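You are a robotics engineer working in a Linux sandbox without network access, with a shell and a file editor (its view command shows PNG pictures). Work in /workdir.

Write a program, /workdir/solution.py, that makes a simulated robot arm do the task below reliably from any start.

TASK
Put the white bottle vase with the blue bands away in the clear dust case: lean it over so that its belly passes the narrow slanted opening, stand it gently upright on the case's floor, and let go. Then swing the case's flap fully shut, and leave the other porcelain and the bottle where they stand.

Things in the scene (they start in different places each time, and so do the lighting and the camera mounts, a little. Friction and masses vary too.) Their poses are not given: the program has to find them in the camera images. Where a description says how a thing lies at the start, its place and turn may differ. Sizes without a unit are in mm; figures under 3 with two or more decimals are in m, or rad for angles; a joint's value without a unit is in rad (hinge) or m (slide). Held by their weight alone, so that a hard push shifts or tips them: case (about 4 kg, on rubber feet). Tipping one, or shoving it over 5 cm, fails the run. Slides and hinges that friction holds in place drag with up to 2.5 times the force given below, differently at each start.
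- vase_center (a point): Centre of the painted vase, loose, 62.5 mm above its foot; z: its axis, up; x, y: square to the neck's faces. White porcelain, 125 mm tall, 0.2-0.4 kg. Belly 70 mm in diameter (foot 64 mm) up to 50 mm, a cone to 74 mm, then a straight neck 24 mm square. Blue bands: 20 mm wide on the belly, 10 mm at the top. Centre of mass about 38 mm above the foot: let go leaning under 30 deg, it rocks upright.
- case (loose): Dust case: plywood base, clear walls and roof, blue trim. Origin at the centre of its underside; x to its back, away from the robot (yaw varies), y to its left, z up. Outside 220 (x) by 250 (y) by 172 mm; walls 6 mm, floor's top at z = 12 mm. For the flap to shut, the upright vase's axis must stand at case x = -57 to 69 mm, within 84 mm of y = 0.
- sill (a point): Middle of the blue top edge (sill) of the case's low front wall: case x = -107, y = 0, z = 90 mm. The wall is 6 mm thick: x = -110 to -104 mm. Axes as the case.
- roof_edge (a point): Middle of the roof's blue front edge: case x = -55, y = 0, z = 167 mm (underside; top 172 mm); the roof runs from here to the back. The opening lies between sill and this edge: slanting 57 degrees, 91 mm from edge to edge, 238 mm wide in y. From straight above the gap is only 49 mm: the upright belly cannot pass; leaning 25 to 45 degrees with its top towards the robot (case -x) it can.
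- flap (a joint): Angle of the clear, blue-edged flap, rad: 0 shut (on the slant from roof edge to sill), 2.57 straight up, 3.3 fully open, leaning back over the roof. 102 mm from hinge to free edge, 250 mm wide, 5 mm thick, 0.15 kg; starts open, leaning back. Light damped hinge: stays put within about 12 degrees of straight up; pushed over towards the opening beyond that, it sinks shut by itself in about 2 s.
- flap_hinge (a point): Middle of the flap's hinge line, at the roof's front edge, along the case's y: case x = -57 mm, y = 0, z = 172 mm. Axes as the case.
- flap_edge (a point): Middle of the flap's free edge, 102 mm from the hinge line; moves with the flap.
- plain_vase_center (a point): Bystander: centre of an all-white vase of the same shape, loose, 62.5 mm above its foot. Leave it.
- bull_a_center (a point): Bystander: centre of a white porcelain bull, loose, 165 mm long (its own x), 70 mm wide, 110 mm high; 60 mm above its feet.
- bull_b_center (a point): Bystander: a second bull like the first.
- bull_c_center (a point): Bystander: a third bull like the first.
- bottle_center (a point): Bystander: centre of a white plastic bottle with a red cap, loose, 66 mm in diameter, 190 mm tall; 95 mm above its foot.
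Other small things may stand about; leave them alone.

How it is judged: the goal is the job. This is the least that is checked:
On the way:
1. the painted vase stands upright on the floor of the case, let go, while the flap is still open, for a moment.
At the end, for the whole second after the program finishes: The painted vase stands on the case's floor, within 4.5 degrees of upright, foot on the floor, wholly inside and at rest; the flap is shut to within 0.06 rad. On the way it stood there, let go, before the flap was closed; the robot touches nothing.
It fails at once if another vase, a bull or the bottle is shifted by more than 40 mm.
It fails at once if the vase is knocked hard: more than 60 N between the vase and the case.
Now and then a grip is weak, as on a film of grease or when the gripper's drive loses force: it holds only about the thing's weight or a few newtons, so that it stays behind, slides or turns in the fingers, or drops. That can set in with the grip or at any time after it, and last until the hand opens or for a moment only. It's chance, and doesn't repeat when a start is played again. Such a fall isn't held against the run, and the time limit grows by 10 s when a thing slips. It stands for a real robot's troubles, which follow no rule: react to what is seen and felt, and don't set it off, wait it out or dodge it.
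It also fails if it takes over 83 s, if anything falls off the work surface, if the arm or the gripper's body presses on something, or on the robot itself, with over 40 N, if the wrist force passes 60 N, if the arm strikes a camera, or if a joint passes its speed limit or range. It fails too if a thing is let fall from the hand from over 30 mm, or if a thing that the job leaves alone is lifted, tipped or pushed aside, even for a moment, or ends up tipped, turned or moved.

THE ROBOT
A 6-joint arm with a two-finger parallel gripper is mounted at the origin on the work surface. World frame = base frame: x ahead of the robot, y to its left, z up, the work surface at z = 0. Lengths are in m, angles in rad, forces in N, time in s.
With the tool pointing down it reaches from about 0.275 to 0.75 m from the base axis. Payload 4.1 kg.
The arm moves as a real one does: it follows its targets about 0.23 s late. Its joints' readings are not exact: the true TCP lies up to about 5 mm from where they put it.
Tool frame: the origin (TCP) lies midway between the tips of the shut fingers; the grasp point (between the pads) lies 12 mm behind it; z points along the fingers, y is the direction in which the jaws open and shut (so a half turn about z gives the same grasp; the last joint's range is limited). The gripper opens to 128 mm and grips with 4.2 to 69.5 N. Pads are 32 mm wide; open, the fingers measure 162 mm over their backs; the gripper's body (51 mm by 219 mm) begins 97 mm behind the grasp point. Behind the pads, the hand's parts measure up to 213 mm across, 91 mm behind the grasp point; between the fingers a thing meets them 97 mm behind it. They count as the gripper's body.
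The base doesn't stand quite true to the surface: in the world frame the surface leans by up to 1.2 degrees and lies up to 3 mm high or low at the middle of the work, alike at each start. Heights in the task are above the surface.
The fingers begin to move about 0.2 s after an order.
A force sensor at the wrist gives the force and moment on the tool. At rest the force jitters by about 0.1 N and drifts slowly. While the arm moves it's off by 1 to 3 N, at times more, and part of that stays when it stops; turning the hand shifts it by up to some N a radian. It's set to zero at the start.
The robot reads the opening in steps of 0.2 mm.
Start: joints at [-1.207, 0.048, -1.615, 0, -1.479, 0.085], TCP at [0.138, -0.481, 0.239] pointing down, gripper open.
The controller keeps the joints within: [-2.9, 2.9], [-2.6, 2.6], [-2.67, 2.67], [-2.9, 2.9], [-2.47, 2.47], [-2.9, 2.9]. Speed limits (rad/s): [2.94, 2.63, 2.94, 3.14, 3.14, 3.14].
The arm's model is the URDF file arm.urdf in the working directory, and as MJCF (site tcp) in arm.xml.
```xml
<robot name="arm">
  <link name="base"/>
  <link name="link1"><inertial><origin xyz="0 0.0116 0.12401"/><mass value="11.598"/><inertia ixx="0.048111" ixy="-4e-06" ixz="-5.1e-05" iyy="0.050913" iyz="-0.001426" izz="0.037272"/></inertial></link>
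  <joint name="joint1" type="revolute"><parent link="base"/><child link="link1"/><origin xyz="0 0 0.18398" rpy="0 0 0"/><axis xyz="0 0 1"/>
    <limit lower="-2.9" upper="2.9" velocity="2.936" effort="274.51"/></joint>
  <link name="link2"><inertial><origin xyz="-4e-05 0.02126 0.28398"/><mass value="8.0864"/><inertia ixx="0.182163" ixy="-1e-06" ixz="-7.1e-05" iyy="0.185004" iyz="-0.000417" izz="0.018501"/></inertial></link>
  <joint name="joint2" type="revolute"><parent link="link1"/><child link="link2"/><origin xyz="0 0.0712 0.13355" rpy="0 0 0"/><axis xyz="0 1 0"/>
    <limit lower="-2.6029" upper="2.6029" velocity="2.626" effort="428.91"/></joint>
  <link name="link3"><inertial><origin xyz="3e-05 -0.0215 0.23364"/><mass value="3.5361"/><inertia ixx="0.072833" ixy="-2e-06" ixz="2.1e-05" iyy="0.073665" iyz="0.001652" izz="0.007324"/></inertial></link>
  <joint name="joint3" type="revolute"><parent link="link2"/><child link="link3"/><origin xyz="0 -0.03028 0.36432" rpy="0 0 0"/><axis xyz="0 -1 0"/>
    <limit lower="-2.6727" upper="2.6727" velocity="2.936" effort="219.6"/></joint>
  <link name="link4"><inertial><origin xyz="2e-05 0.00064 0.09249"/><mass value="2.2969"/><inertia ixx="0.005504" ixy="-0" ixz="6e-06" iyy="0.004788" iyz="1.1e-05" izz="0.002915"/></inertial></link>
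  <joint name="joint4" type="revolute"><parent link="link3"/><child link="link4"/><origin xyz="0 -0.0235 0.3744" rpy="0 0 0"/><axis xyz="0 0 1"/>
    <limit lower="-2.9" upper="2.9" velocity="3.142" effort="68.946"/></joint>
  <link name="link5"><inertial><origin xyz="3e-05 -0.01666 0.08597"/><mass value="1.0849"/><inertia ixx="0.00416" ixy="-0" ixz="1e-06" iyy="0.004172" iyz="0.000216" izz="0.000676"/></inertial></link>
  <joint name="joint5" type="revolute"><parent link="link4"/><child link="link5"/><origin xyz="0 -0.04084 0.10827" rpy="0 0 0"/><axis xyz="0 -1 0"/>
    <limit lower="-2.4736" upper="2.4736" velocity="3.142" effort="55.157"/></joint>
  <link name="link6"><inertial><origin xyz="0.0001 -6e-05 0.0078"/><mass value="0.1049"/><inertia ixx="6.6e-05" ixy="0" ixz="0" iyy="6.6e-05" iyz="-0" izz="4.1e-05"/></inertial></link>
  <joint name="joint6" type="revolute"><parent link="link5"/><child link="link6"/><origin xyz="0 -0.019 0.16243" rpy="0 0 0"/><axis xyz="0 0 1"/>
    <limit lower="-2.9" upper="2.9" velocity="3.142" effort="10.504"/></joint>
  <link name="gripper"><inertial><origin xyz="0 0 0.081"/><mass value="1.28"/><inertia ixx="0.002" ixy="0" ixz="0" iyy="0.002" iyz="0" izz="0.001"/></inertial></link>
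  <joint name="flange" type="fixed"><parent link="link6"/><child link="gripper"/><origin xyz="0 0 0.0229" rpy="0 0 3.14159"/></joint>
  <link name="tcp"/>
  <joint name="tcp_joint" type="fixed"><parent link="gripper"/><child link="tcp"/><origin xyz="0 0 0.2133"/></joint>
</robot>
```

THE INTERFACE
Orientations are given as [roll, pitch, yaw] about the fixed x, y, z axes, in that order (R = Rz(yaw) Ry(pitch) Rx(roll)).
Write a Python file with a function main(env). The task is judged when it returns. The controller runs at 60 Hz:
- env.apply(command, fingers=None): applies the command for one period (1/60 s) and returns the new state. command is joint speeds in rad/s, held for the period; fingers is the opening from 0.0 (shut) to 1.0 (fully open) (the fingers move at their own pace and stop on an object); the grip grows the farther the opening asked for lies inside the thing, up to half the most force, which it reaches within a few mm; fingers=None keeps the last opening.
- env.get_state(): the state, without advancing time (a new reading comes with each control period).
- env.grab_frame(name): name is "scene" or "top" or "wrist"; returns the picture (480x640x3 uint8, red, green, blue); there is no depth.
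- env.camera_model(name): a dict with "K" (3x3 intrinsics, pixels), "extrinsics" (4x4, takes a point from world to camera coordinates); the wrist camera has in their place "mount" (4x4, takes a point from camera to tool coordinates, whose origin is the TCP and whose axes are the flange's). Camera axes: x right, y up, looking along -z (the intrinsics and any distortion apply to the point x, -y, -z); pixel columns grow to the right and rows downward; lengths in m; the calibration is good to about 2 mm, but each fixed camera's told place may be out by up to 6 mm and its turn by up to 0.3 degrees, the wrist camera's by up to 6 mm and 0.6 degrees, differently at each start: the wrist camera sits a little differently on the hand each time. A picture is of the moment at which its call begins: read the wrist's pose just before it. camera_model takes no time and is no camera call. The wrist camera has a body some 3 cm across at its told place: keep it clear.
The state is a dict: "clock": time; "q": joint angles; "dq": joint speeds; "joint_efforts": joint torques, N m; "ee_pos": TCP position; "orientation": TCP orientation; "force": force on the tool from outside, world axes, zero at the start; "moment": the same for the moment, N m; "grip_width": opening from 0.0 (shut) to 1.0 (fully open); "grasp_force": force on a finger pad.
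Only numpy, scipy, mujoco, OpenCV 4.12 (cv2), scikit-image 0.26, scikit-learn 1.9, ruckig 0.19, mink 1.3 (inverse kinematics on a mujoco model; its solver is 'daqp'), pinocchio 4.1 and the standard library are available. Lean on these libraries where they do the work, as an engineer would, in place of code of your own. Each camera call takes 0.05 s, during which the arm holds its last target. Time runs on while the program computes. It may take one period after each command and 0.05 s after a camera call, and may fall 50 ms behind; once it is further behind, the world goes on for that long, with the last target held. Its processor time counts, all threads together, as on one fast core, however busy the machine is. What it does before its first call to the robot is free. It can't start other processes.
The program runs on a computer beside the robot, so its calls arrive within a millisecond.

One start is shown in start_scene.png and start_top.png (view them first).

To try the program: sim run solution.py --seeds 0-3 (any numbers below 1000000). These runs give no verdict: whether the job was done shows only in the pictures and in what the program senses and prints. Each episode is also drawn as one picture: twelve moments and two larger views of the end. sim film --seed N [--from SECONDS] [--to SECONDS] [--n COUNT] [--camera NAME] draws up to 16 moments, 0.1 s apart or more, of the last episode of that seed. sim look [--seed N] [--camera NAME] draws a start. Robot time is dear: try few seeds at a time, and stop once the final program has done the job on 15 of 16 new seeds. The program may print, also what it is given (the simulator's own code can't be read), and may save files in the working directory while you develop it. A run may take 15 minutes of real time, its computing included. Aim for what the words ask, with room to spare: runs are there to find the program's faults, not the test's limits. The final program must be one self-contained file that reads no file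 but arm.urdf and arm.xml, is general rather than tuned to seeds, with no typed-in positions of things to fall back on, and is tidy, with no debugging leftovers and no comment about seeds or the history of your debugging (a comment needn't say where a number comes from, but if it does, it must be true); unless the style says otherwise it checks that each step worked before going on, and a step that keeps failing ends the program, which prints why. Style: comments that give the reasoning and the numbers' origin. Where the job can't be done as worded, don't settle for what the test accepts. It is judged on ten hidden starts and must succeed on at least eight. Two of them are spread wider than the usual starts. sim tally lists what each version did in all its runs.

View /workdir/start_scene.png

View /workdir/start_top.png

```bash
cd /workdir; ls -la; cat arm.xml; sim --help; nproc; which python python3
```

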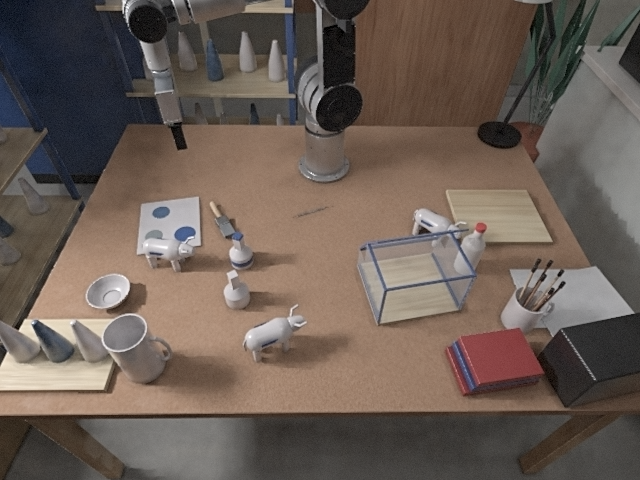

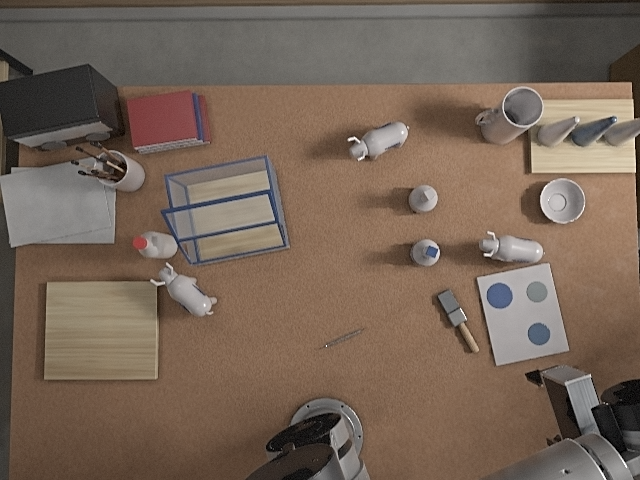

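```text
total 884
drwxr-xr-x  3 agent agent   4096 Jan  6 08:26 .
drwxr-xr-x 23 root  root    4096 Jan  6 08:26 ..
-rw-r--r--  1 agent agent   3057 Jan  1  1970 arm.urdf
-rw-r--r--  1 agent agent   2093 Jan  1  1970 arm.xml
drwxr-xr-x  2 agent agent   4096 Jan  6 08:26 pics
-rw-r--r--  1 agent agent 445154 Jan  1  1970 start_scene.png
-rw-r--r--  1 agent agent 436661 Jan  1  1970 start_top.png
<mujoco model="arm">
  <compiler angle="radian" eulerseq="XYZ"/>
  <worldbody>
    <body name="link1" pos="0 0 0.18398" euler="0 0 0">
      <joint name="joint1" axis="0 0 1" range="-2.9 2.9" armature="11.5"/>
      <inertial pos="0 0.0116 0.12401" mass="11.598" fullinertia="0.048111 0.050913 0.037272 -4e-06 -5.1e-05 -0.001426"/>
      <body name="link2" pos="0 0.0712 0.13355" euler="0 0 0">
        <joint name="joint2" axis="0 1 0" range="-2.6029 2.6029" armature="32.1"/>
        <inertial pos="-4e-05 0.02126 0.28398" mass="8.0864" fullinertia="0.182163 0.185004 0.018501 -1e-06 -7.1e-05 -0.000417"/>
        <body name="link3" pos="0 -0.03028 0.36432" euler="0 0 0">
          <joint name="joint3" axis="0 -1 0" range="-2.6727 2.6727" armature="10.8"/>
          <inertial pos="3e-05 -0.0215 0.23364" mass="3.5361" fullinertia="0.072833 0.073665 0.007324 -2e-06 2.1e-05 0.001652"/>
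          <body name="link4" pos="0 -0.0235 0.3744" euler="0 0 0">
            <joint name="joint4" axis="0 0 1" range="-2.9 2.9" armature="0.627"/>
            <inertial pos="2e-05 0.00064 0.09249" mass="2.2969" fullinertia="0.005504 0.004788 0.002915 -0 6e-06 1.1e-05"/>
            <body name="link5" pos="0 -0.04084 0.10827" euler="0 0 0">
              <joint name="joint5" axis="0 -1 0" range="-2.4736 2.4736" armature="0.413"/>
              <inertial pos="3e-05 -0.01666 0.08597" mass="1.0849" fullinertia="0.00416 0.004172 0.000676 -0 1e-06 0.000216"/>
              <body name="link6" pos="0 -0.019 0.16243" euler="0 0 0">
                <joint name="joint6" axis="0 0 1" range="-2.9 2.9" armature="0.0632"/>
                <inertial pos="0.0001 -6e-05 0.0078" mass="0.1049" fullinertia="6.6e-05 6.6e-05 4.1e-05 0 0 -0"/>
                <body name="gripper" pos="0 0 0.0229" euler="0 0 3.14159">
                  <inertial pos="0 0 0.081" mass="1.28" diaginertia="0.002 0.002 0.001"/>
                  <site name="tcp" pos="0 0 0.2133"/>
                </body>
              </body>
            </body>
          </body>
        </body>
      </body>
    </body>
  </worldbody>
</mujoco>usage: sim [-h] {run,look,film,tally} ...

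positional arguments:
  {run,look,film,tally}

options:
  -h, --help            show this help message and exit
4
/bin/python
/bin/python3
```

```bash
cd /workdir; sim run --help; sim look --help; sim film --help; for s in 1 2 3 4 5 6 7 8; do sim look --seed $s --camera top; done; ls pics; python -c "import matplotlib; print(matplotlib.__version__)"
```

```text
usage: sim run [-h] [--seeds SEEDS] [--film] program

positional arguments:
  program

options:
  -h, --help     show this help message and exit
  --seeds SEEDS
  --film
usage: sim look [-h] [--seed SEED] [--camera CAMERA]

options:
  -h, --help       show this help message and exit
  --seed SEED
  --camera CAMERA
usage: sim film [-h] [--seed SEED] [--from START] [--to STOP] [--n N]
                [--camera CAMERA]

options:
  -h, --help       show this help message and exit
  --seed SEED
  --from START
  --to STOP
  --n N
  --camera CAMERA
picture: /workdir/pics/look_1.png
picture: /workdir/pics/look_2.png
picture: /workdir/pics/look_3.png
picture: /workdir/pics/look_4.png
picture: /workdir/pics/look_5.png
picture: /workdir/pics/look_6.png
picture: /workdir/pics/look_7.png
picture: /workdir/pics/look_8.png
look_1.png
look_2.png
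look_3.png
look_4.png
look_5.png
look_6.png
look_7.png
look_8.png
Traceback (most recent call last):
  File "<string>", line 1, in <module>
    import matplotlib; print(matplotlib.__version__)
    ^^^^^^^^^^^^^^^^^
ModuleNotFoundError: No module named 'matplotlib'
```

```bash
cd /workdir; python -c "
import cv2,numpy as np
ims=[cv2.imread(f'pics/look_{i}.png') for i in range(1,9)]
print(ims[0].shape)
cv2.imwrite('pics/m1.png',np.vstack([np.hstack(ims[0:2]),np.hstack(ims[2:4])]))
cv2.imwrite('pics/m2.png',np.vstack([np.hstack(ims[4:6]),np.hstack(ims[6:8])]))
"
```

View /workdir/pics/m1.png

View /workdir/pics/m2.png

```text
(480, 640, 3)
```

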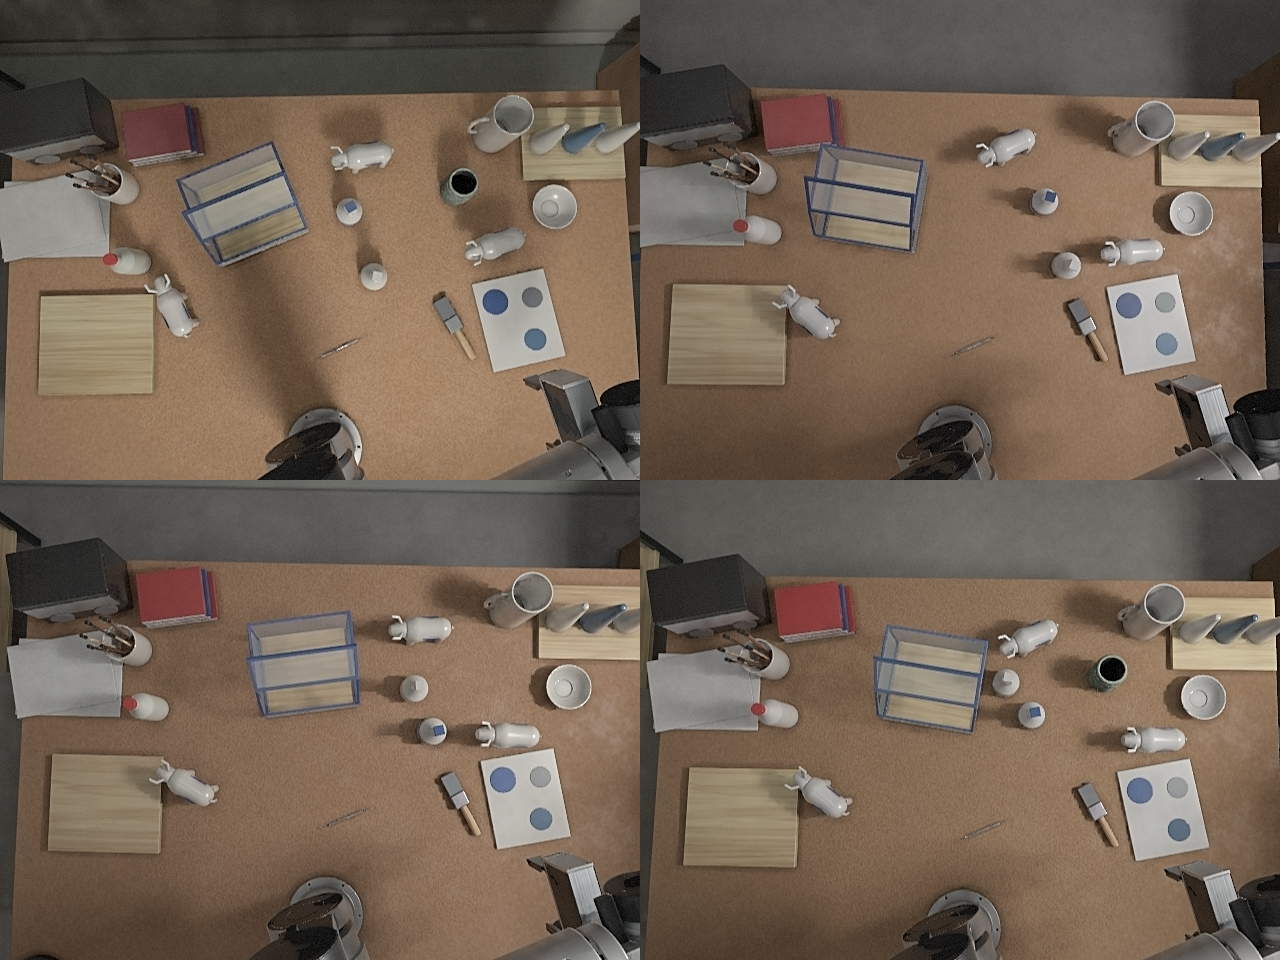

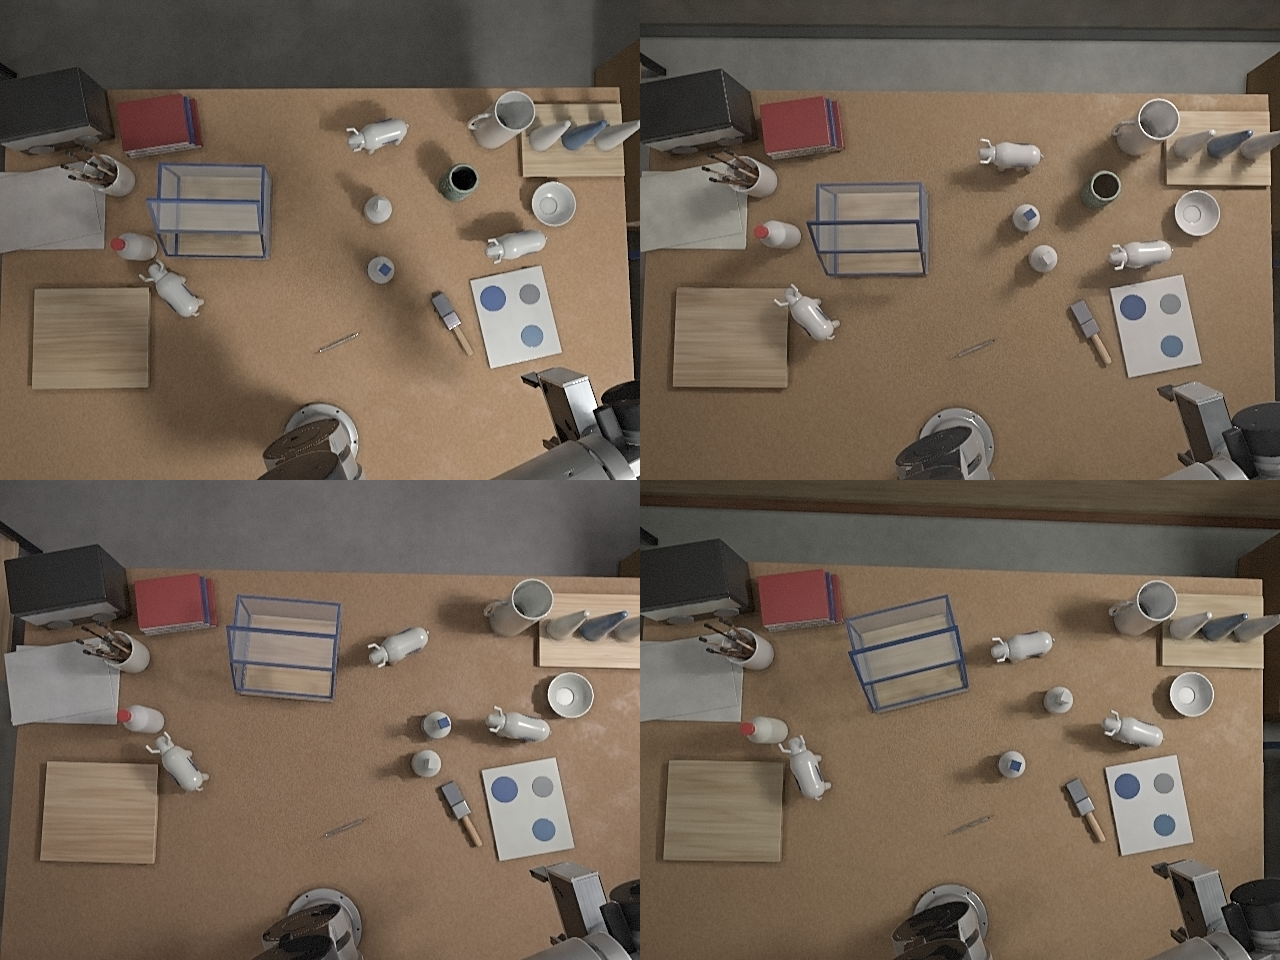

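```bash
cd /workdir; mkdir -p dev data; cat > dev/probe.py <<'E'
import numpy as np, pickle, time
def main(env):
    d={}
    for n in ('scene','top','wrist'):
        d[n]=(env.camera_model(n),env.grab_frame(n))
        print(n,d[n][0])
    d['s']=env.get_state(); print(d['s'])
    pickle.dump(d,open('/workdir/data/probe.pkl','wb'))
E
sim run dev/probe.py --seeds 0; sim look --seed 0 --camera wrist; ls pics
```

```text
seed 0: ran (1.45 s)
  peaks (forces smoothed over 0.04 s; joint_speed as a share of its limit): {'wrist_N': 0.04, 'joint_speed': 0.0}
  printed:
    scene {'K': array([[423.85660654,   0.        , 321.2542767 ],
           [  0.        , 423.85660654, 241.22269748],
           [  0.        ,   0.        ,   1.        ]]), 'extrinsics': array([[ 0.04035302,  0.99918124, -0.00291132, -0.01718744],
           [-0.74682664,  0.03209682,  0.66424375,  0.27376354],
           [ 0.66379335, -0.02462999,  0.74751037, -1.66754016],
           [ 0.        ,  0.        ,  0.        ,  1.        ]])}
    top {'K': array([[488.02294015,   0.        , 325.48419864],
           [  0.        , 488.02294015, 240.97497587],
           [  0.        ,   0.        ,   1.        ]]), 'extrinsics': array([[-0.00743521, -0.99990868,  0.01128496, -0.01717725],
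           [ 0.99676051, -0.00650708,  0.08016329, -0.53950038],
           [-0.08008254,  0.01184443,  0.99671786, -1.26819561],
           [ 0.        ,  0.        ,  0.        ,  1.        ]])}
    wrist {'K': array([[397.83998218,   0.        , 306.79009294],
           [  0.        , 397.83998218, 235.05921098],
           [  0.        ,   0.        ,   1.        ]]), 'mount': array([[-1.54719469e-03,  9.68566019e-01,  2.48751829e-01,
             7.72560727e-02],
           [ 9.99998572e-01,  1.66781378e-03, -2.74149812e-04,
             2.29915193e-02],
           [-6.80403919e-04,  2.48751050e-01, -9.68567216e-01,
            -1.92723143e-01],
           [ 0.00000000e+00,  0.00000000e+00,  0.00000000e+00,
             1.00000000e+00]])}
    {'clock': 0.15, 'q': array([-1.20709846e+00,  4.85840024e-02, -1.61450886e+00,  8.16772396e-05,
           -1.47893243e+00,  8.49006473e-02]), 'dq': array([-1.46262567e-04,  6.89356100e-05,  2.47347569e-04,  3.11313744e-04,
           -1.13305325e-04,  3.42660055e-04]), 'joint_efforts': array([-1.31674857e-01, -3.34418982e+01,  3.19975892e+01, -1.44246649e+00,
           -6.91593532e-02, -7.10682400e-03]), 'ee_pos': array([ 0.13758827, -0.48063033,  0.23829974]), 'orientation': array([-3.14154830e+00,  4.37974159e-04, -1.29200661e+00]), 'force': array([-0.00387793,  0.04436123,  0.01488278]), 'moment': array([ 0.00164166, -0.00391355,  0.0020668 ]), 'grasp_force': 0.0, 'grip_width': 1.0002178988326849}
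1 run
picture: /workdir/pics/look_9.png
look_1.png
look_2.png
look_3.png
look_4.png
look_5.png
look_6.png
look_7.png
look_8.png
look_9.png
m1.png
m2.png
```

View /workdir/pics/look_9.png

```bash
cd /workdir; ls data; cat > dev/a.py <<'E'
import pickle,numpy as np,cv2
d=pickle.load(open('data/probe.pkl','rb'))
for n in ('scene','top'):
    print(n,np.linalg.inv(d[n][0]['extrinsics'])[:3,3])
m=d['top'][0];T=np.linalg.inv(m['extrinsics']);K=m['K']
def bp(u,v,z):
    r=T[:3,:3]@np.array([(u-K[0,2])/K[0,0],-(v-K[1,2])/K[1,1],-1]);return T[:3,3]+r*(z-T[2,3])/r[2]
for p in [(192,261,.09),(285,246,.09),(166,175,.17),(268,156,.17),(430,252,.125),(325,430,0)]: print(bp(*p))
im=d['top'][1][...,::-1]
cv2.imwrite('pics/z.png',np.hstack([cv2.resize(im[140:290,145:305],None,fx=5,fy=5,interpolation=cv2.INTER_CUBIC),cv2.resize(d['scene'][1][200:350,340:500,::-1],None,fx=5,fy=5,interpolation=cv2.INTER_CUBIC)]))
E
python dev/a.py
```

View /workdir/pics/z.png

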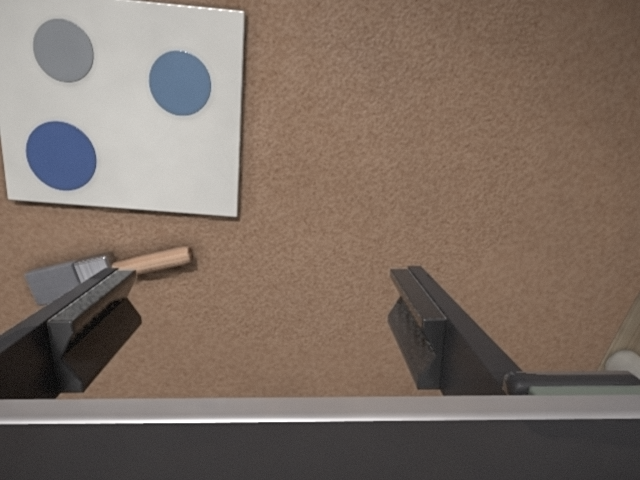

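```text
probe.pkl
scene [ 1.31204953 -0.03268507  1.06460781]
top [ 0.43606463 -0.0056652   1.30747518]
[0.48608955 0.31222986 0.09      ]
[0.52194929 0.0811151  0.09      ]
[0.68580061 0.35531596 0.17      ]
[0.73025006 0.11547159 0.17      ]
[ 0.50250868 -0.27375717  0.125     ]
[ 0.0468117  -0.01626462  0.        ]
```

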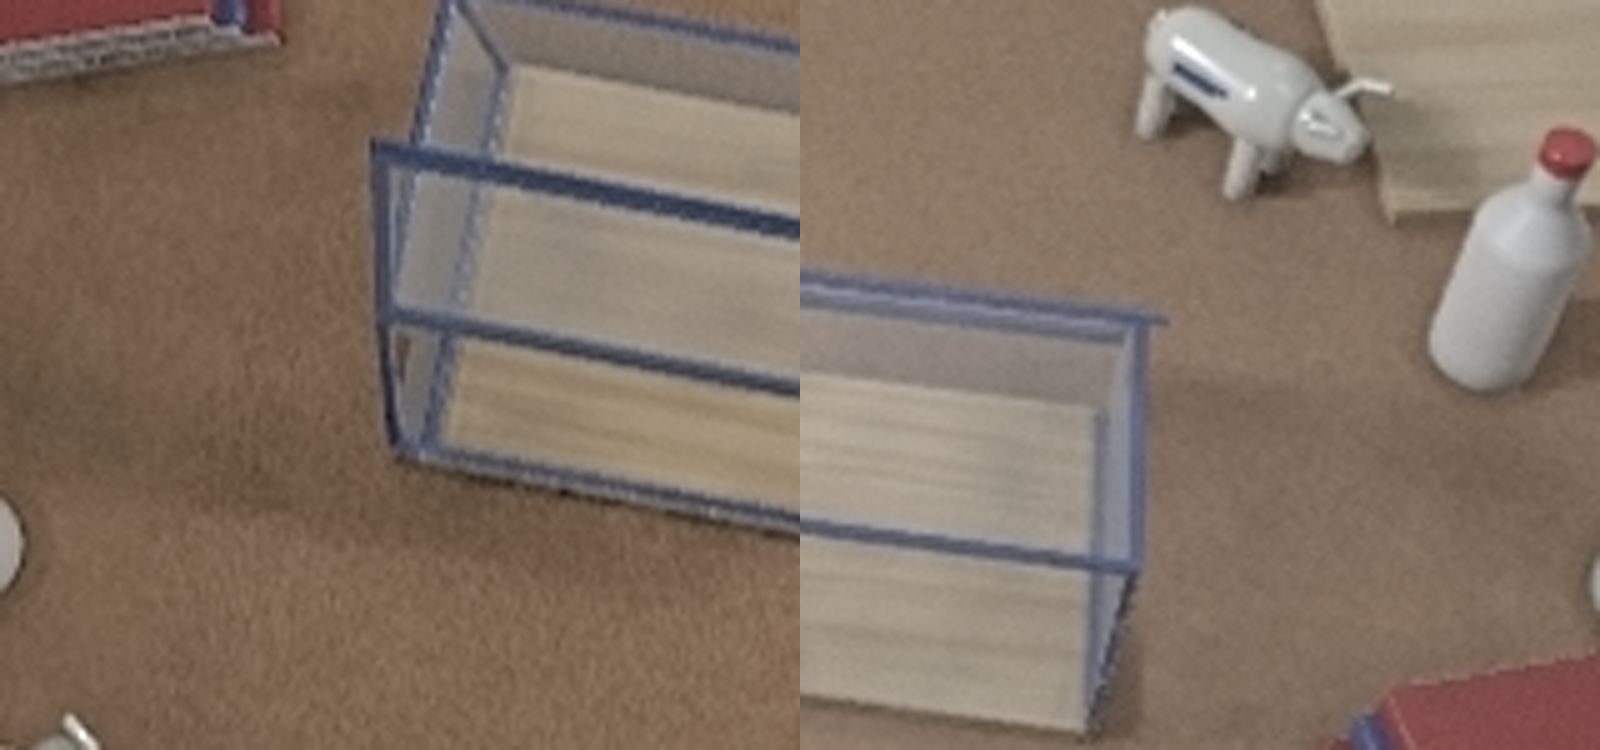

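```bash
cd /workdir; cat > dev/geo.py <<'E'
import numpy as np, mujoco, mink, time
from scipy.spatial.transform import Rotation as Rot
from scipy.optimize import minimize
# clearance of vase outline
import cv2
V=np.array([(-32,0),(32,0),(35,3),(35,50),(14,74),(12,74),(12,125),(-12,125),(-12,74),(-14,74),(-35,50),(-35,3)],np.float32)
S=[(-104,90),(-110,90)];Rf=[(-55,167),(-60,172),(-57,169)]
def clr(x,z,ph,pts):
    c,s=np.cos(ph),np.sin(ph); out=[]
    for p in pts:
        d=np.array(p)-(x,z); out.append(-cv2.pointPolygonTest(V,(float(d[0]*c+d[1]*s),float(-d[0]*s+d[1]*c)),True))
    return min(out)
for lean in (0,10,15,20,25,30,35,45):
    ph=np.radians(lean); worst=99;path=[]
    for z in np.arange(150,20,-2.):
        xs=np.arange(-125,-20,.5); xs=xs[np.abs(xs-(-79-(z-100)*.45))<35]
        c=[min(clr(x,z,ph,S),clr(x,z,ph,Rf)) for x in xs]; worst=min(worst,max(c)); 
        if z%10==0: path.append((z,xs[np.argmax(c)],round(max(c),1)))
    print(lean,round(worst,1),[tuple(map(float,p)) for p in path])
m=mujoco.MjModel.from_xml_path('arm.xml');cfg=mink.Configuration(m)
task=mink.FrameTask('tcp','site',1,.3,lm_damping=1e-3)
def ik(p,R,q):
    cfg.update(q);task.set_target(mink.SE3.from_rotation_and_translation(mink.SO3.from_matrix(R),p))
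    for i in range(60):
        cfg.integrate_inplace(mink.solve_ik(cfg,[task],1,'daqp',1e-5,limits=[mink.ConfigurationLimit(m)]),1)
        if np.linalg.norm(task.compute_error(cfg))<1e-5: return cfg.q
for (x,y,yaw) in [(.5,.04,0),(.46,.04,0),(.46,.2,0),(.46,.2,20),(.5,.14,20),(.55,.04,0),(.5,.25,-20),(.5,.04,-20)]:
    q=np.array([0,0,-1.6,0,-1.5,0]);best=None
    for t in range(0,90,2):
        R=Rot.from_euler('ZYX',[yaw,-t,180],degrees=True).as_matrix()
        r=ik(np.array([x,y,.18]),R,q)
        if r is None: break
        q=r;best=t
    print(x,y,yaw,best,q.round(2))
E
python dev/geo.py
```

```text
0 2.0 [(150.0, -125.0, 30.0), (140.0, -125.0, 30.0), (130.0, -125.0, 30.0), (120.0, -122.5, 27.6), (110.0, -118.0, 20.0), (100.0, -113.5, 10.0), (90.0, -40.0, 3.0), (80.0, -35.5, 7.5), (70.0, -31.0, 12.0), (60.0, -26.5, 16.5), (50.0, -22.0, 21.0), (40.0, -20.5, 22.6), (30.0, -20.5, 25.5)]
10 4.1 [(150.0, -125.0, 32.8), (140.0, -125.0, 34.6), (130.0, -125.0, 36.3), (120.0, -122.5, 31.7), (110.0, -118.0, 21.1), (100.0, -113.5, 10.5), (90.0, -63.0, 5.2), (80.0, -61.5, 5.1), (70.0, -59.5, 5.2), (60.0, -58.0, 5.1), (50.0, -56.0, 5.2), (40.0, -55.0, 8.4), (30.0, -20.5, 15.9)]
15 5.6 [(150.0, -125.0, 33.5), (140.0, -125.0, 36.1), (130.0, -125.0, 38.7), (120.0, -122.5, 32.2), (110.0, -118.0, 21.4), (100.0, -113.5, 10.6), (90.0, -60.0, 7.5), (80.0, -56.5, 8.3), (70.0, -53.5, 8.1), (60.0, -51.0, 8.3), (50.0, -48.5, 8.5), (40.0, -48.5, 12.3), (30.0, -47.0, 18.3)]
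20 6.3 [(150.0, -125.0, 33.9), (140.0, -125.0, 37.0), (130.0, -125.0, 40.4), (120.0, -122.5, 32.5), (110.0, -118.0, 21.5), (100.0, -113.5, 10.6), (90.0, -57.0, 9.2), (80.0, -51.0, 11.0), (70.0, -47.5, 11.1), (60.0, -44.0, 11.1), (50.0, -42.0, 12.8), (40.0, -41.5, 16.7), (30.0, -39.5, 22.2)]
25 7.5 [(150.0, -125.0, 34.8), (140.0, -125.0, 37.5), (130.0, -125.0, 41.7), (120.0, -122.5, 32.5), (110.0, -118.0, 21.5), (100.0, -113.5, 10.5), (90.0, -53.5, 10.6), (80.0, -45.5, 13.7), (70.0, -41.0, 13.6), (60.0, -37.0, 14.2), (50.0, -35.5, 17.4), (40.0, -34.5, 21.4), (30.0, -32.0, 26.6)]
30 8.4 [(150.0, -125.0, 36.2), (140.0, -125.0, 38.1), (130.0, -125.0, 42.1), (120.0, -122.5, 32.2), (110.0, -118.0, 21.3), (100.0, -113.5, 10.4), (90.0, -49.5, 11.8), (80.0, -39.5, 15.9), (70.0, -33.5, 16.1), (60.0, -30.5, 18.5), (50.0, -29.0, 22.1), (40.0, -27.0, 26.0), (30.0, -21.5, 29.4)]
35 8.3 [(150.0, -125.0, 38.1), (140.0, -125.0, 39.2), (130.0, -125.0, 41.4), (120.0, -122.5, 31.7), (110.0, -118.0, 21.0), (100.0, -113.5, 10.2), (90.0, -45.0, 13.1), (80.0, -35.5, 15.4), (70.0, -31.0, 15.7), (60.0, -26.5, 21.0), (50.0, -22.0, 26.6), (40.0, -20.5, 27.7), (30.0, -20.5, 22.0)]
45 2.6 [(150.0, -125.0, 42.4), (140.0, -125.0, 42.7), (130.0, -125.0, 38.9), (120.0, -122.5, 30.1), (110.0, -118.0, 19.8), (100.0, -51.0, 9.5), (90.0, -40.0, 10.3), (80.0, -35.5, 8.4), (70.0, -31.0, 12.2), (60.0, -26.5, 16.1), (50.0, -22.0, 17.7), (40.0, -20.5, 11.7), (30.0, -20.5, 4.6)]
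0.5 0.04 0 46 [ 0.35 -0.77 -2.66 -0.5  -0.54  0.68]
0.46 0.04 0 42 [ 0.4  -0.9  -2.66 -0.4  -0.73  0.61]
0.46 0.2 0 52 [ 0.97 -0.57 -2.67 -1.14 -0.8   1.72]
0.46 0.2 20 46 [ 0.66 -0.78 -2.65 -0.45 -0.53  0.62]
0.5 0.14 20 52 [ 0.36 -0.78 -2.67 -0.03 -0.34  0.04]
0.55 0.04 0 50 [ 0.27 -0.59 -2.63 -0.72 -0.32  0.87]
0.5 0.25 -20 88 [ 1.21  0.54 -2.26 -1.57 -1.54  2.8 ]
0.5 0.04 -20 52 [ 0.65 -0.54 -2.66 -1.14 -0.82  1.74]
```

```bash
cd /workdir; cat > dev/probe.py <<'E'
import numpy as np, pickle, glob
def main(env):
    d={}
    for n in ('scene','top','wrist'):
        d[n]=(env.camera_model(n),env.grab_frame(n))
    d['s']=env.get_state()
    k=int(abs(d['top'][0]['K'][0,2])*1000)
    pickle.dump(d,open(f'/workdir/data/p_{k}.pkl','wb')); print(k)
E
sim run dev/probe.py --seeds 1-8 | grep -v peaks; for s in $(seq 10 33); do sim look --seed $s --camera top; done >/dev/null; python -c "
import cv2,numpy as np
ims=[cv2.imread(f'pics/look_{i}.png')[80:380,100:560] for i in range(10,34)]
cv2.imwrite('pics/m1.png',np.vstack([np.hstack(ims[i:i+4]) for i in range(0,24,4)]))
"
```

View /workdir/pics/m1.png

```text
seed 1: ran (1.45 s)
  printed:
    325484
seed 2: ran (1.45 s)
  printed:
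    325484
seed 3: ran (1.45 s)
  printed:
    325484
seed 4: ran (1.45 s)
  printed:
    325484
seed 5: ran (1.45 s)
  printed:
    325484
seed 6: ran (1.45 s)
  printed:
    325484
seed 7: ran (1.45 s)
  printed:
    325484
seed 8: ran (1.45 s)
  printed:
    325484
8 run
```

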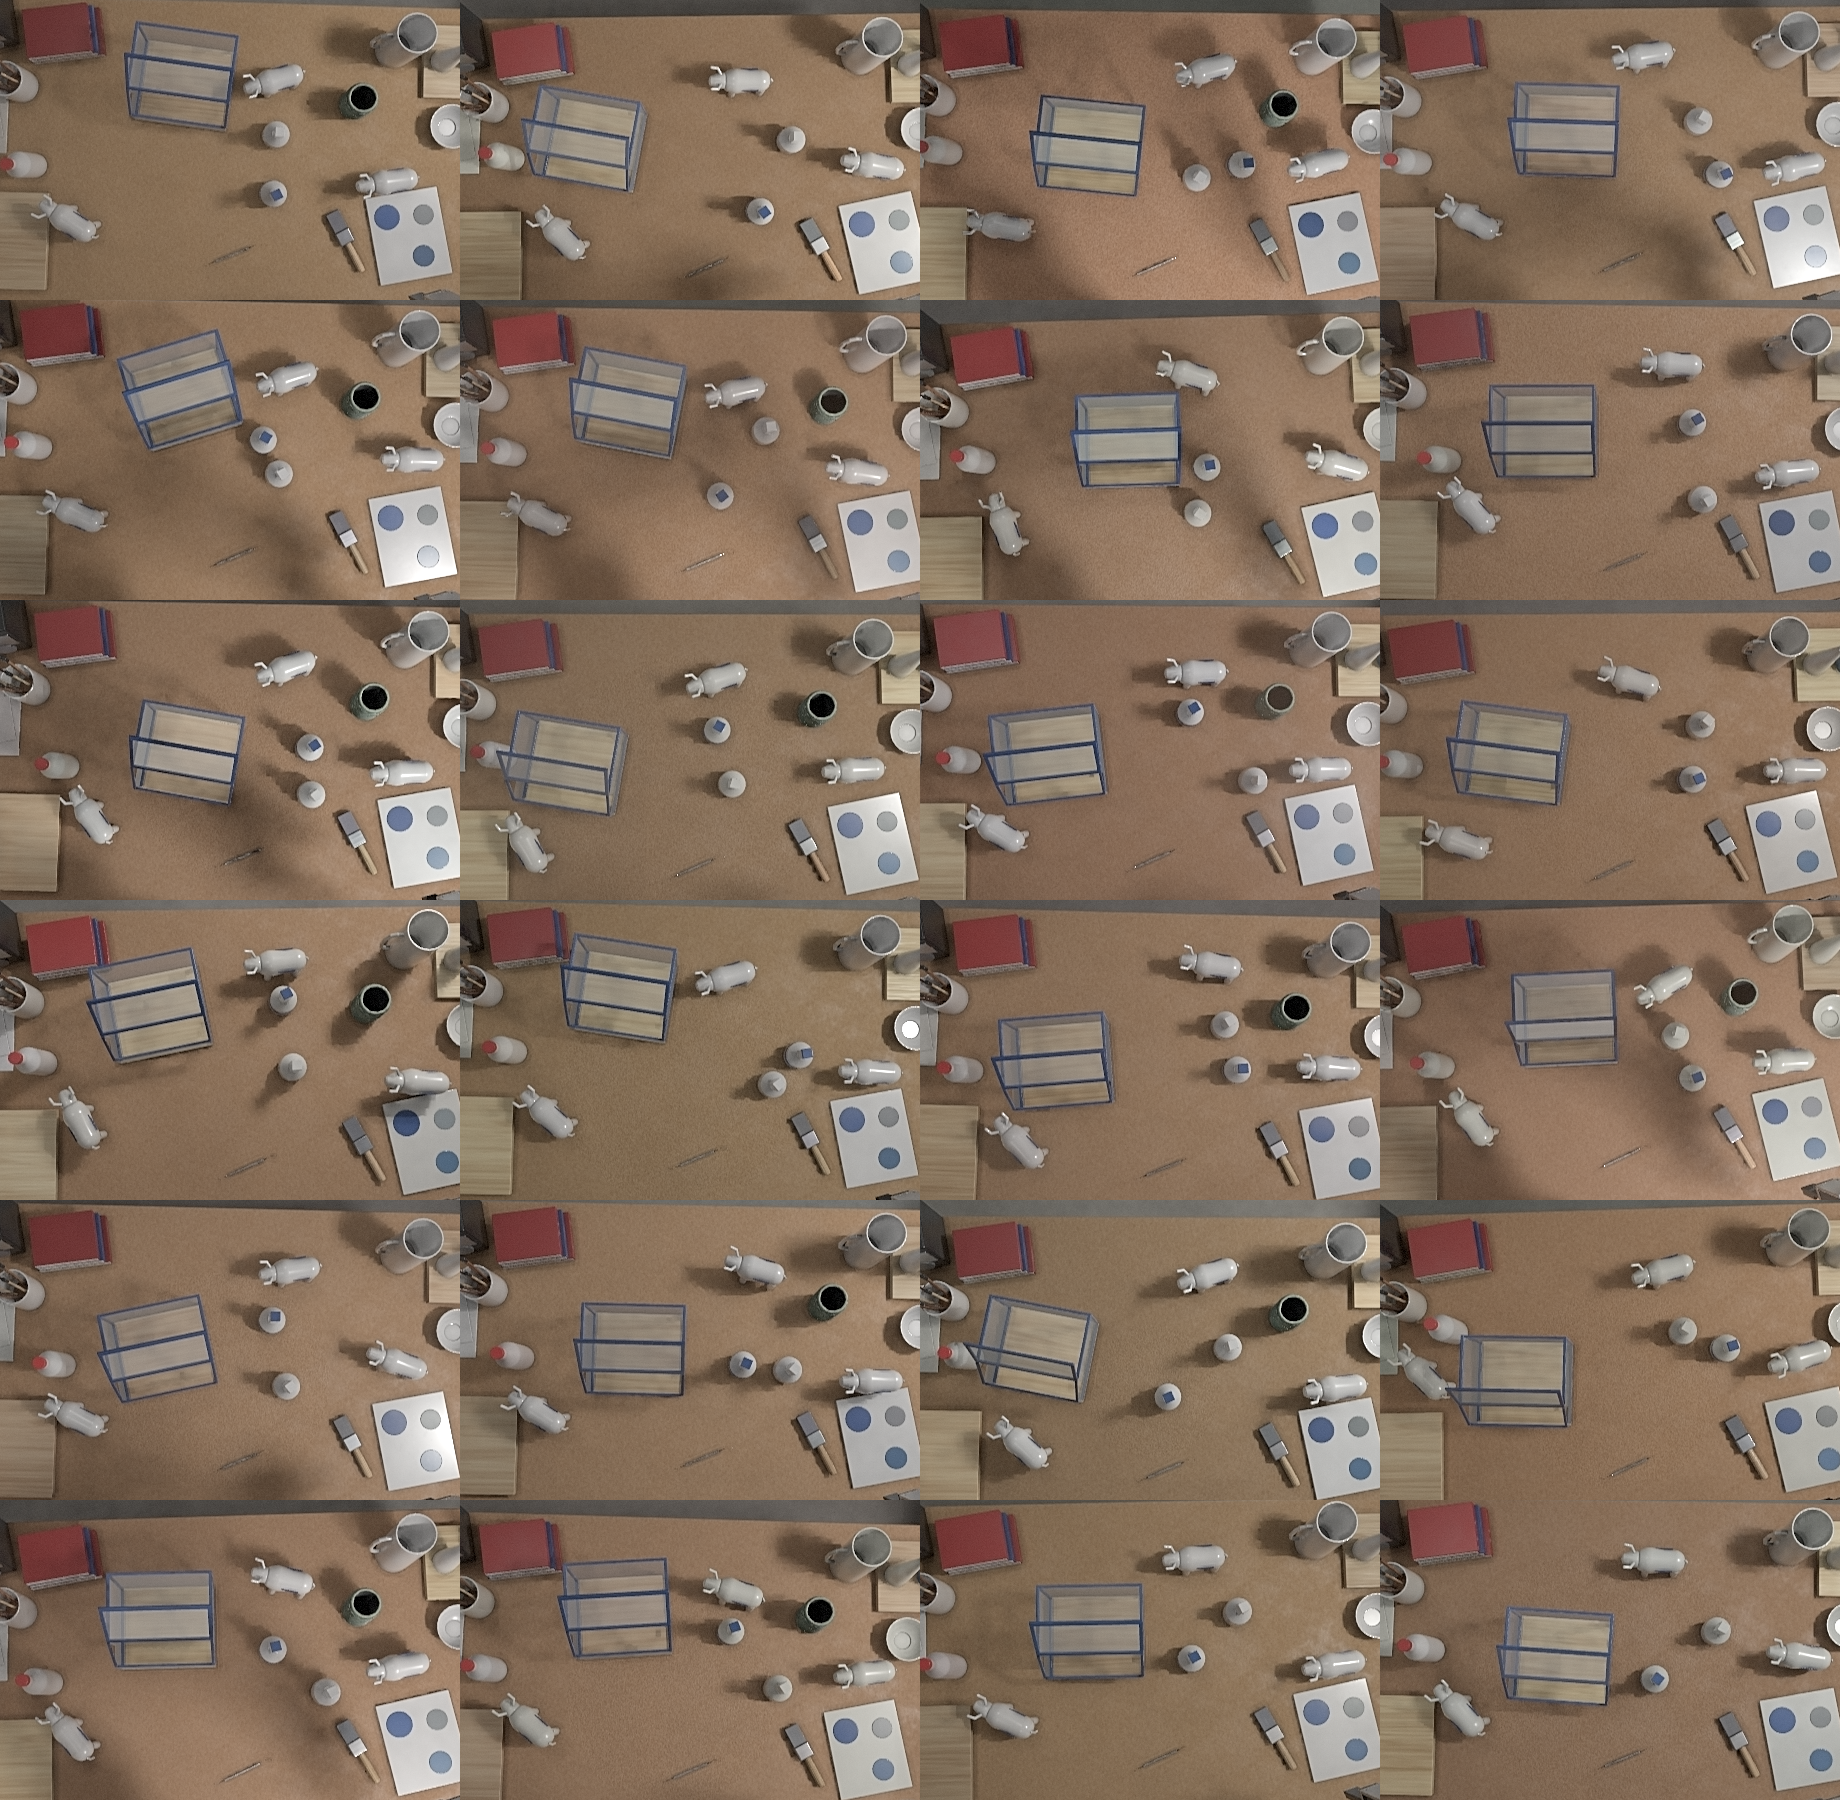

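```bash
cd /workdir; mv data/p_325484.pkl data/probe8.pkl; cat > dev/base.py <<'E'
import cv2
import mink
import mujoco
import numpy as np
from ruckig import InputParameter, Ruckig, Trajectory
from scipy.interpolate import PchipInterpolator
from scipy.ndimage import map_coordinates
from scipy.optimize import least_squares, minimize
from scipy.spatial.transform import Rotation
cv2.setNumThreads(1)
MM=1e-3; DEG=np.pi/180; DT=1/60
Q_LIMIT=np.array([2.9,2.6,2.67,2.9,2.47,2.9])-0.02
class Failure(Exception): pass
def pose(p=(0,0,0), rotvec=(0,0,0)):
    T=np.eye(4); T[:3,:3]=cv2.Rodrigues(np.asarray(rotvec,float))[0]; T[:3,3]=p; return T
def apply(T,pts): return np.asarray(pts)@T[:3,:3].T+T[:3,3]
inv=np.linalg.inv
def hand(p,tilt,yaw=0.):
    return pose(p,(0,0,yaw))@pose(rotvec=(0,-tilt,0))@pose(rotvec=(np.pi,0,0))
def between(A,B):
    turn=Rotation.from_matrix(A[:3,:3].T@B[:3,:3]).as_rotvec(); d=B[:3,3]-A[:3,3]
    n=int(max(np.linalg.norm(d)/.015,np.linalg.norm(turn)/(4*DEG)))+1
    out=[]
    for s in np.arange(1,n+1)/n:
        T=A@pose(rotvec=s*turn); T[:3,3]=A[:3,3]+s*d; out.append(T)
    return out
class Arm:
    def __init__(s,env):
        s.env=env; s.model=mujoco.MjModel.from_xml_path('/workdir/arm.xml'); s.model.jnt_range[:]=np.c_[-Q_LIMIT,Q_LIMIT]
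        s.config=mink.Configuration(s.model); s.task=mink.FrameTask('tcp','site',1,.3,lm_damping=1e-3)
        s.limits=[mink.ConfigurationLimit(s.model)]
        if env: s.state=env.get_state(); s.q=s.state['q'].copy()
        s.log=[]
    def fk(s,q):
        s.config.update(q); return s.config.get_transform_frame_to_world('tcp','site').as_matrix()
    def ik(s,T,q):
        s.config.update(q); s.task.set_target(mink.SE3.from_matrix(T))
        for _ in range(25):
            s.config.integrate_inplace(mink.solve_ik(s.config,[s.task],1,'daqp',1e-6,limits=s.limits),1)
            if np.linalg.norm(s.task.compute_error(s.config))<1e-4: return s.config.q
    def step(s,q,fingers=None):
        s.state=s.env.apply((q-s.q)/DT,fingers); s.q=q; s.log.append((s.q,s.state))
    def wait(s,t,fingers=None):
        for _ in range(round(t/DT)): s.step(s.q,fingers)
    def move(s,goals,v=.3,w=1.2,fingers=None):
        qs=[s.q];Ts=[s.fk(s.q)]
        for G in goals:
            for T in between(Ts[-1],G):
                q=s.ik(T,qs[-1])
                if q is None: raise Failure('reach')
                qs.append(q);Ts.append(T)
        qs=np.array(qs);P=np.array(Ts)[:,:3,3]
        u=np.r_[0,np.cumsum(np.maximum(np.abs(np.diff(qs,axis=0)).max(1)/w,np.linalg.norm(np.diff(P,axis=0),axis=1)/v)+1e-6)]
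        path=PchipInterpolator(u,qs)
        i=InputParameter(1);i.target_position=[u[-1]];i.max_velocity=[1];i.max_acceleration=[2.5];i.max_jerk=[15]
        tr=Trajectory(1);Ruckig(1).calculate(i,tr)
        for t in np.arange(DT,tr.duration+DT,DT): s.step(path(tr.at_time(min(t,tr.duration))[0][0]),fingers)
class View:
    def __init__(s,image,K,T):
        s.image=image;s.K=K;s.T=T
        f=image.astype(np.float32)
        s.blue=(f[...,2]-f[...,0])/(f[...,2]+f[...,0]+20)
    def project(s,P):
        c=apply(inv(s.T),P); return s.K[:2,2]+s.K[0,0]*c[...,:2]*[-1,1]/c[...,2:]
    def at_height(s,uv,z):
        uv=np.asarray(uv,float)
        r=np.concatenate([(uv-s.K[:2,2])/s.K[0,0]*[1,-1],-np.ones(uv.shape[:-1]+(1,))],-1)@s.T[:3,:3].T
        return s.T[:3,3]+r*((z-s.T[2,3])/r[...,2:])
def lookup(img,uv):
    uv=np.asarray(uv,np.float32);sh=uv.shape[:-1]
    return map_coordinates(img,[uv[...,1].ravel(),uv[...,0].ravel()],order=1).reshape(sh)
def line(a,b,n): return np.linspace(a,b,n)*MM
TRIM=np.vstack([line((-107,-122,90),(-107,122,90),14),line((-54,-122,171),(-54,122,171),14),line((107,-122,171),(107,122,171),14)]+[line((-55,y,171),(107,y,171),9) for y in(-122,122)]+[line((-107,y,90),(-55,y,170),5) for y in(-122,122)])
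def ridge(v):
    r=cv2.morphologyEx(cv2.GaussianBlur(v.blue,(0,0),.8),cv2.MORPH_TOPHAT,np.ones((9,9),np.uint8))
    return np.clip((r-.04)/.15,0,1)
def find_case(views):
    R=[ridge(v) for v in views]
    top=views[0]; wide=cv2.GaussianBlur(R[0],(0,0),1.5)
    # correlate plan views
    xs=np.arange(.15,1.0,.005);ys=np.arange(-.65,.65,.005)
    G=np.stack(np.meshgrid(xs,ys,indexing='ij'),-1)
    plans={z:lookup(wide,top.project(np.dstack([G,np.full(G.shape[:2],z)]))) for z in (.09,.171)}
    best=[]
    for yaw in np.arange(-60,61,3)*DEG:
        P=apply(pose(rotvec=(0,0,yaw)),TRIM); sc=0
        for p in P:
            if round(p[2],3) in plans:
                i,j=np.round(p[:2]/.005).astype(int)+35
                sc=sc+plans[round(p[2],3)][i:i+len(xs)-70,j:j+len(ys)-70]
        i,j=np.unravel_index(sc.argmax(),sc.shape);best.append((sc.max(),xs[i+35],ys[j+35],yaw))
    S=[cv2.GaussianBlur(r,(0,0),1.2) for r in R]
    def cost(x):
        P=apply(pose((x[0],x[1],0),(0,0,x[2])),TRIM); return -np.mean([lookup(s,v.project(P)).mean() for s,v in zip(S,views)])
    fits=[minimize(cost,b[1:],method='Nelder-Mead',options=dict(initial_simplex=np.array(b[1:])+np.vstack([np.zeros(3),np.diag([.004,.004,.02])]),xatol=5e-4,fatol=1e-3)) for b in sorted(best)[-3:]]
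    f=min(fits,key=lambda f:f.fun)
    return pose((f.x[0],f.x[1],0),(0,0,f.x[2])),-f.fun
def find_vase(views):
    top,scene=views
    n,lab,st,cen=cv2.connectedComponentsWithStats((cv2.GaussianBlur(top.blue,(0,0),1)>.1).astype(np.uint8))
    out=[]
    for s,c in zip(st[1:],cen[1:]):
        if not(30<s[4]<260 and max(s[2:4])<22): continue
        p=top.at_height(c,.125)
        if not .25<np.hypot(*p[:2])<.85: continue
        e=scene.T[:3,3]-p;e[2]=0;e/=np.linalg.norm(e)
        b=cv2.GaussianBlur(scene.blue,(0,0),1)
        sc=max(lookup(b,scene.project(np.array([p+(dx,dy,0)])))[0] for dx in(-.01,0,.01) for dy in(-.01,0,.01))
        out.append((sc,p))
    return out
E
cat > dev/a.py <<'E'
import pickle,time
from base import *
for f in ('probe','probe8'):
    d=pickle.load(open(f'data/{f}.pkl','rb'))
    V=[View(d[n][1],d[n][0]['K'],inv(d[n][0]['extrinsics'])) for n in('top','scene')]
    t=time.time();C,s=find_case(V);print(C.round(3),s,time.time()-t,find_vase(V),d['wrist'][0])
    ims=[]
    for v in V:
        im=v.image[...,::-1].copy()
        for p in v.project(apply(C,TRIM)): cv2.circle(im,tuple(np.round(p).astype(int)),1,(0,0,255),-1)
        ims.append(np.vstack([im,cv2.cvtColor(np.uint8(np.clip(128+v.blue*400,0,255)),cv2.COLOR_GRAY2BGR)]))
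    cv2.imwrite('pics/z.png',np.hstack(ims))
E
python dev/a.py
```

View /workdir/pics/z.png

```text
[[ 0.982  0.188  0.     0.649]
 [-0.188  0.982  0.     0.094]
 [ 0.     0.     1.     0.   ]
 [ 0.     0.     0.     1.   ]] 0.23122605681419373 0.10120320320129395 [(np.float32(0.1677066), array([ 0.48567088, -0.24581012,  0.125     ]))] {'K': array([[397.83998218,   0.        , 306.79009294],
       [  0.        , 397.83998218, 235.05921098],
       [  0.        ,   0.        ,   1.        ]]), 'mount': array([[-1.54719469e-03,  9.68566019e-01,  2.48751829e-01,
         7.72560727e-02],
       [ 9.99998572e-01,  1.66781378e-03, -2.74149812e-04,
         2.29915193e-02],
       [-6.80403919e-04,  2.48751050e-01, -9.68567216e-01,
        -1.92723143e-01],
       [ 0.00000000e+00,  0.00000000e+00,  0.00000000e+00,
         1.00000000e+00]])}
[[ 0.965 -0.261  0.     0.689]
 [ 0.261  0.965  0.     0.118]
 [ 0.     0.     1.     0.   ]
 [ 0.     0.     0.     1.   ]] 0.32136276364326477 0.09786272048950195 [(np.float32(0.13744354), array([ 0.41979202, -0.1525229 ,  0.125     ]))] {'K': array([[397.83998218,   0.        , 306.79009294],
       [  0.        , 397.83998218, 235.05921098],
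       [  0.        ,   0.        ,   1.        ]]), 'mount': array([[-1.54719469e-03,  9.68566019e-01,  2.48751829e-01,
         7.72495458e-02],
       [ 9.99998572e-01,  1.66781378e-03, -2.74149812e-04,
         2.29873342e-02],
       [-6.80403919e-04,  2.48751050e-01, -9.68567216e-01,
        -1.92734179e-01],
       [ 0.00000000e+00,  0.00000000e+00,  0.00000000e+00,
         1.00000000e+00]])}
```

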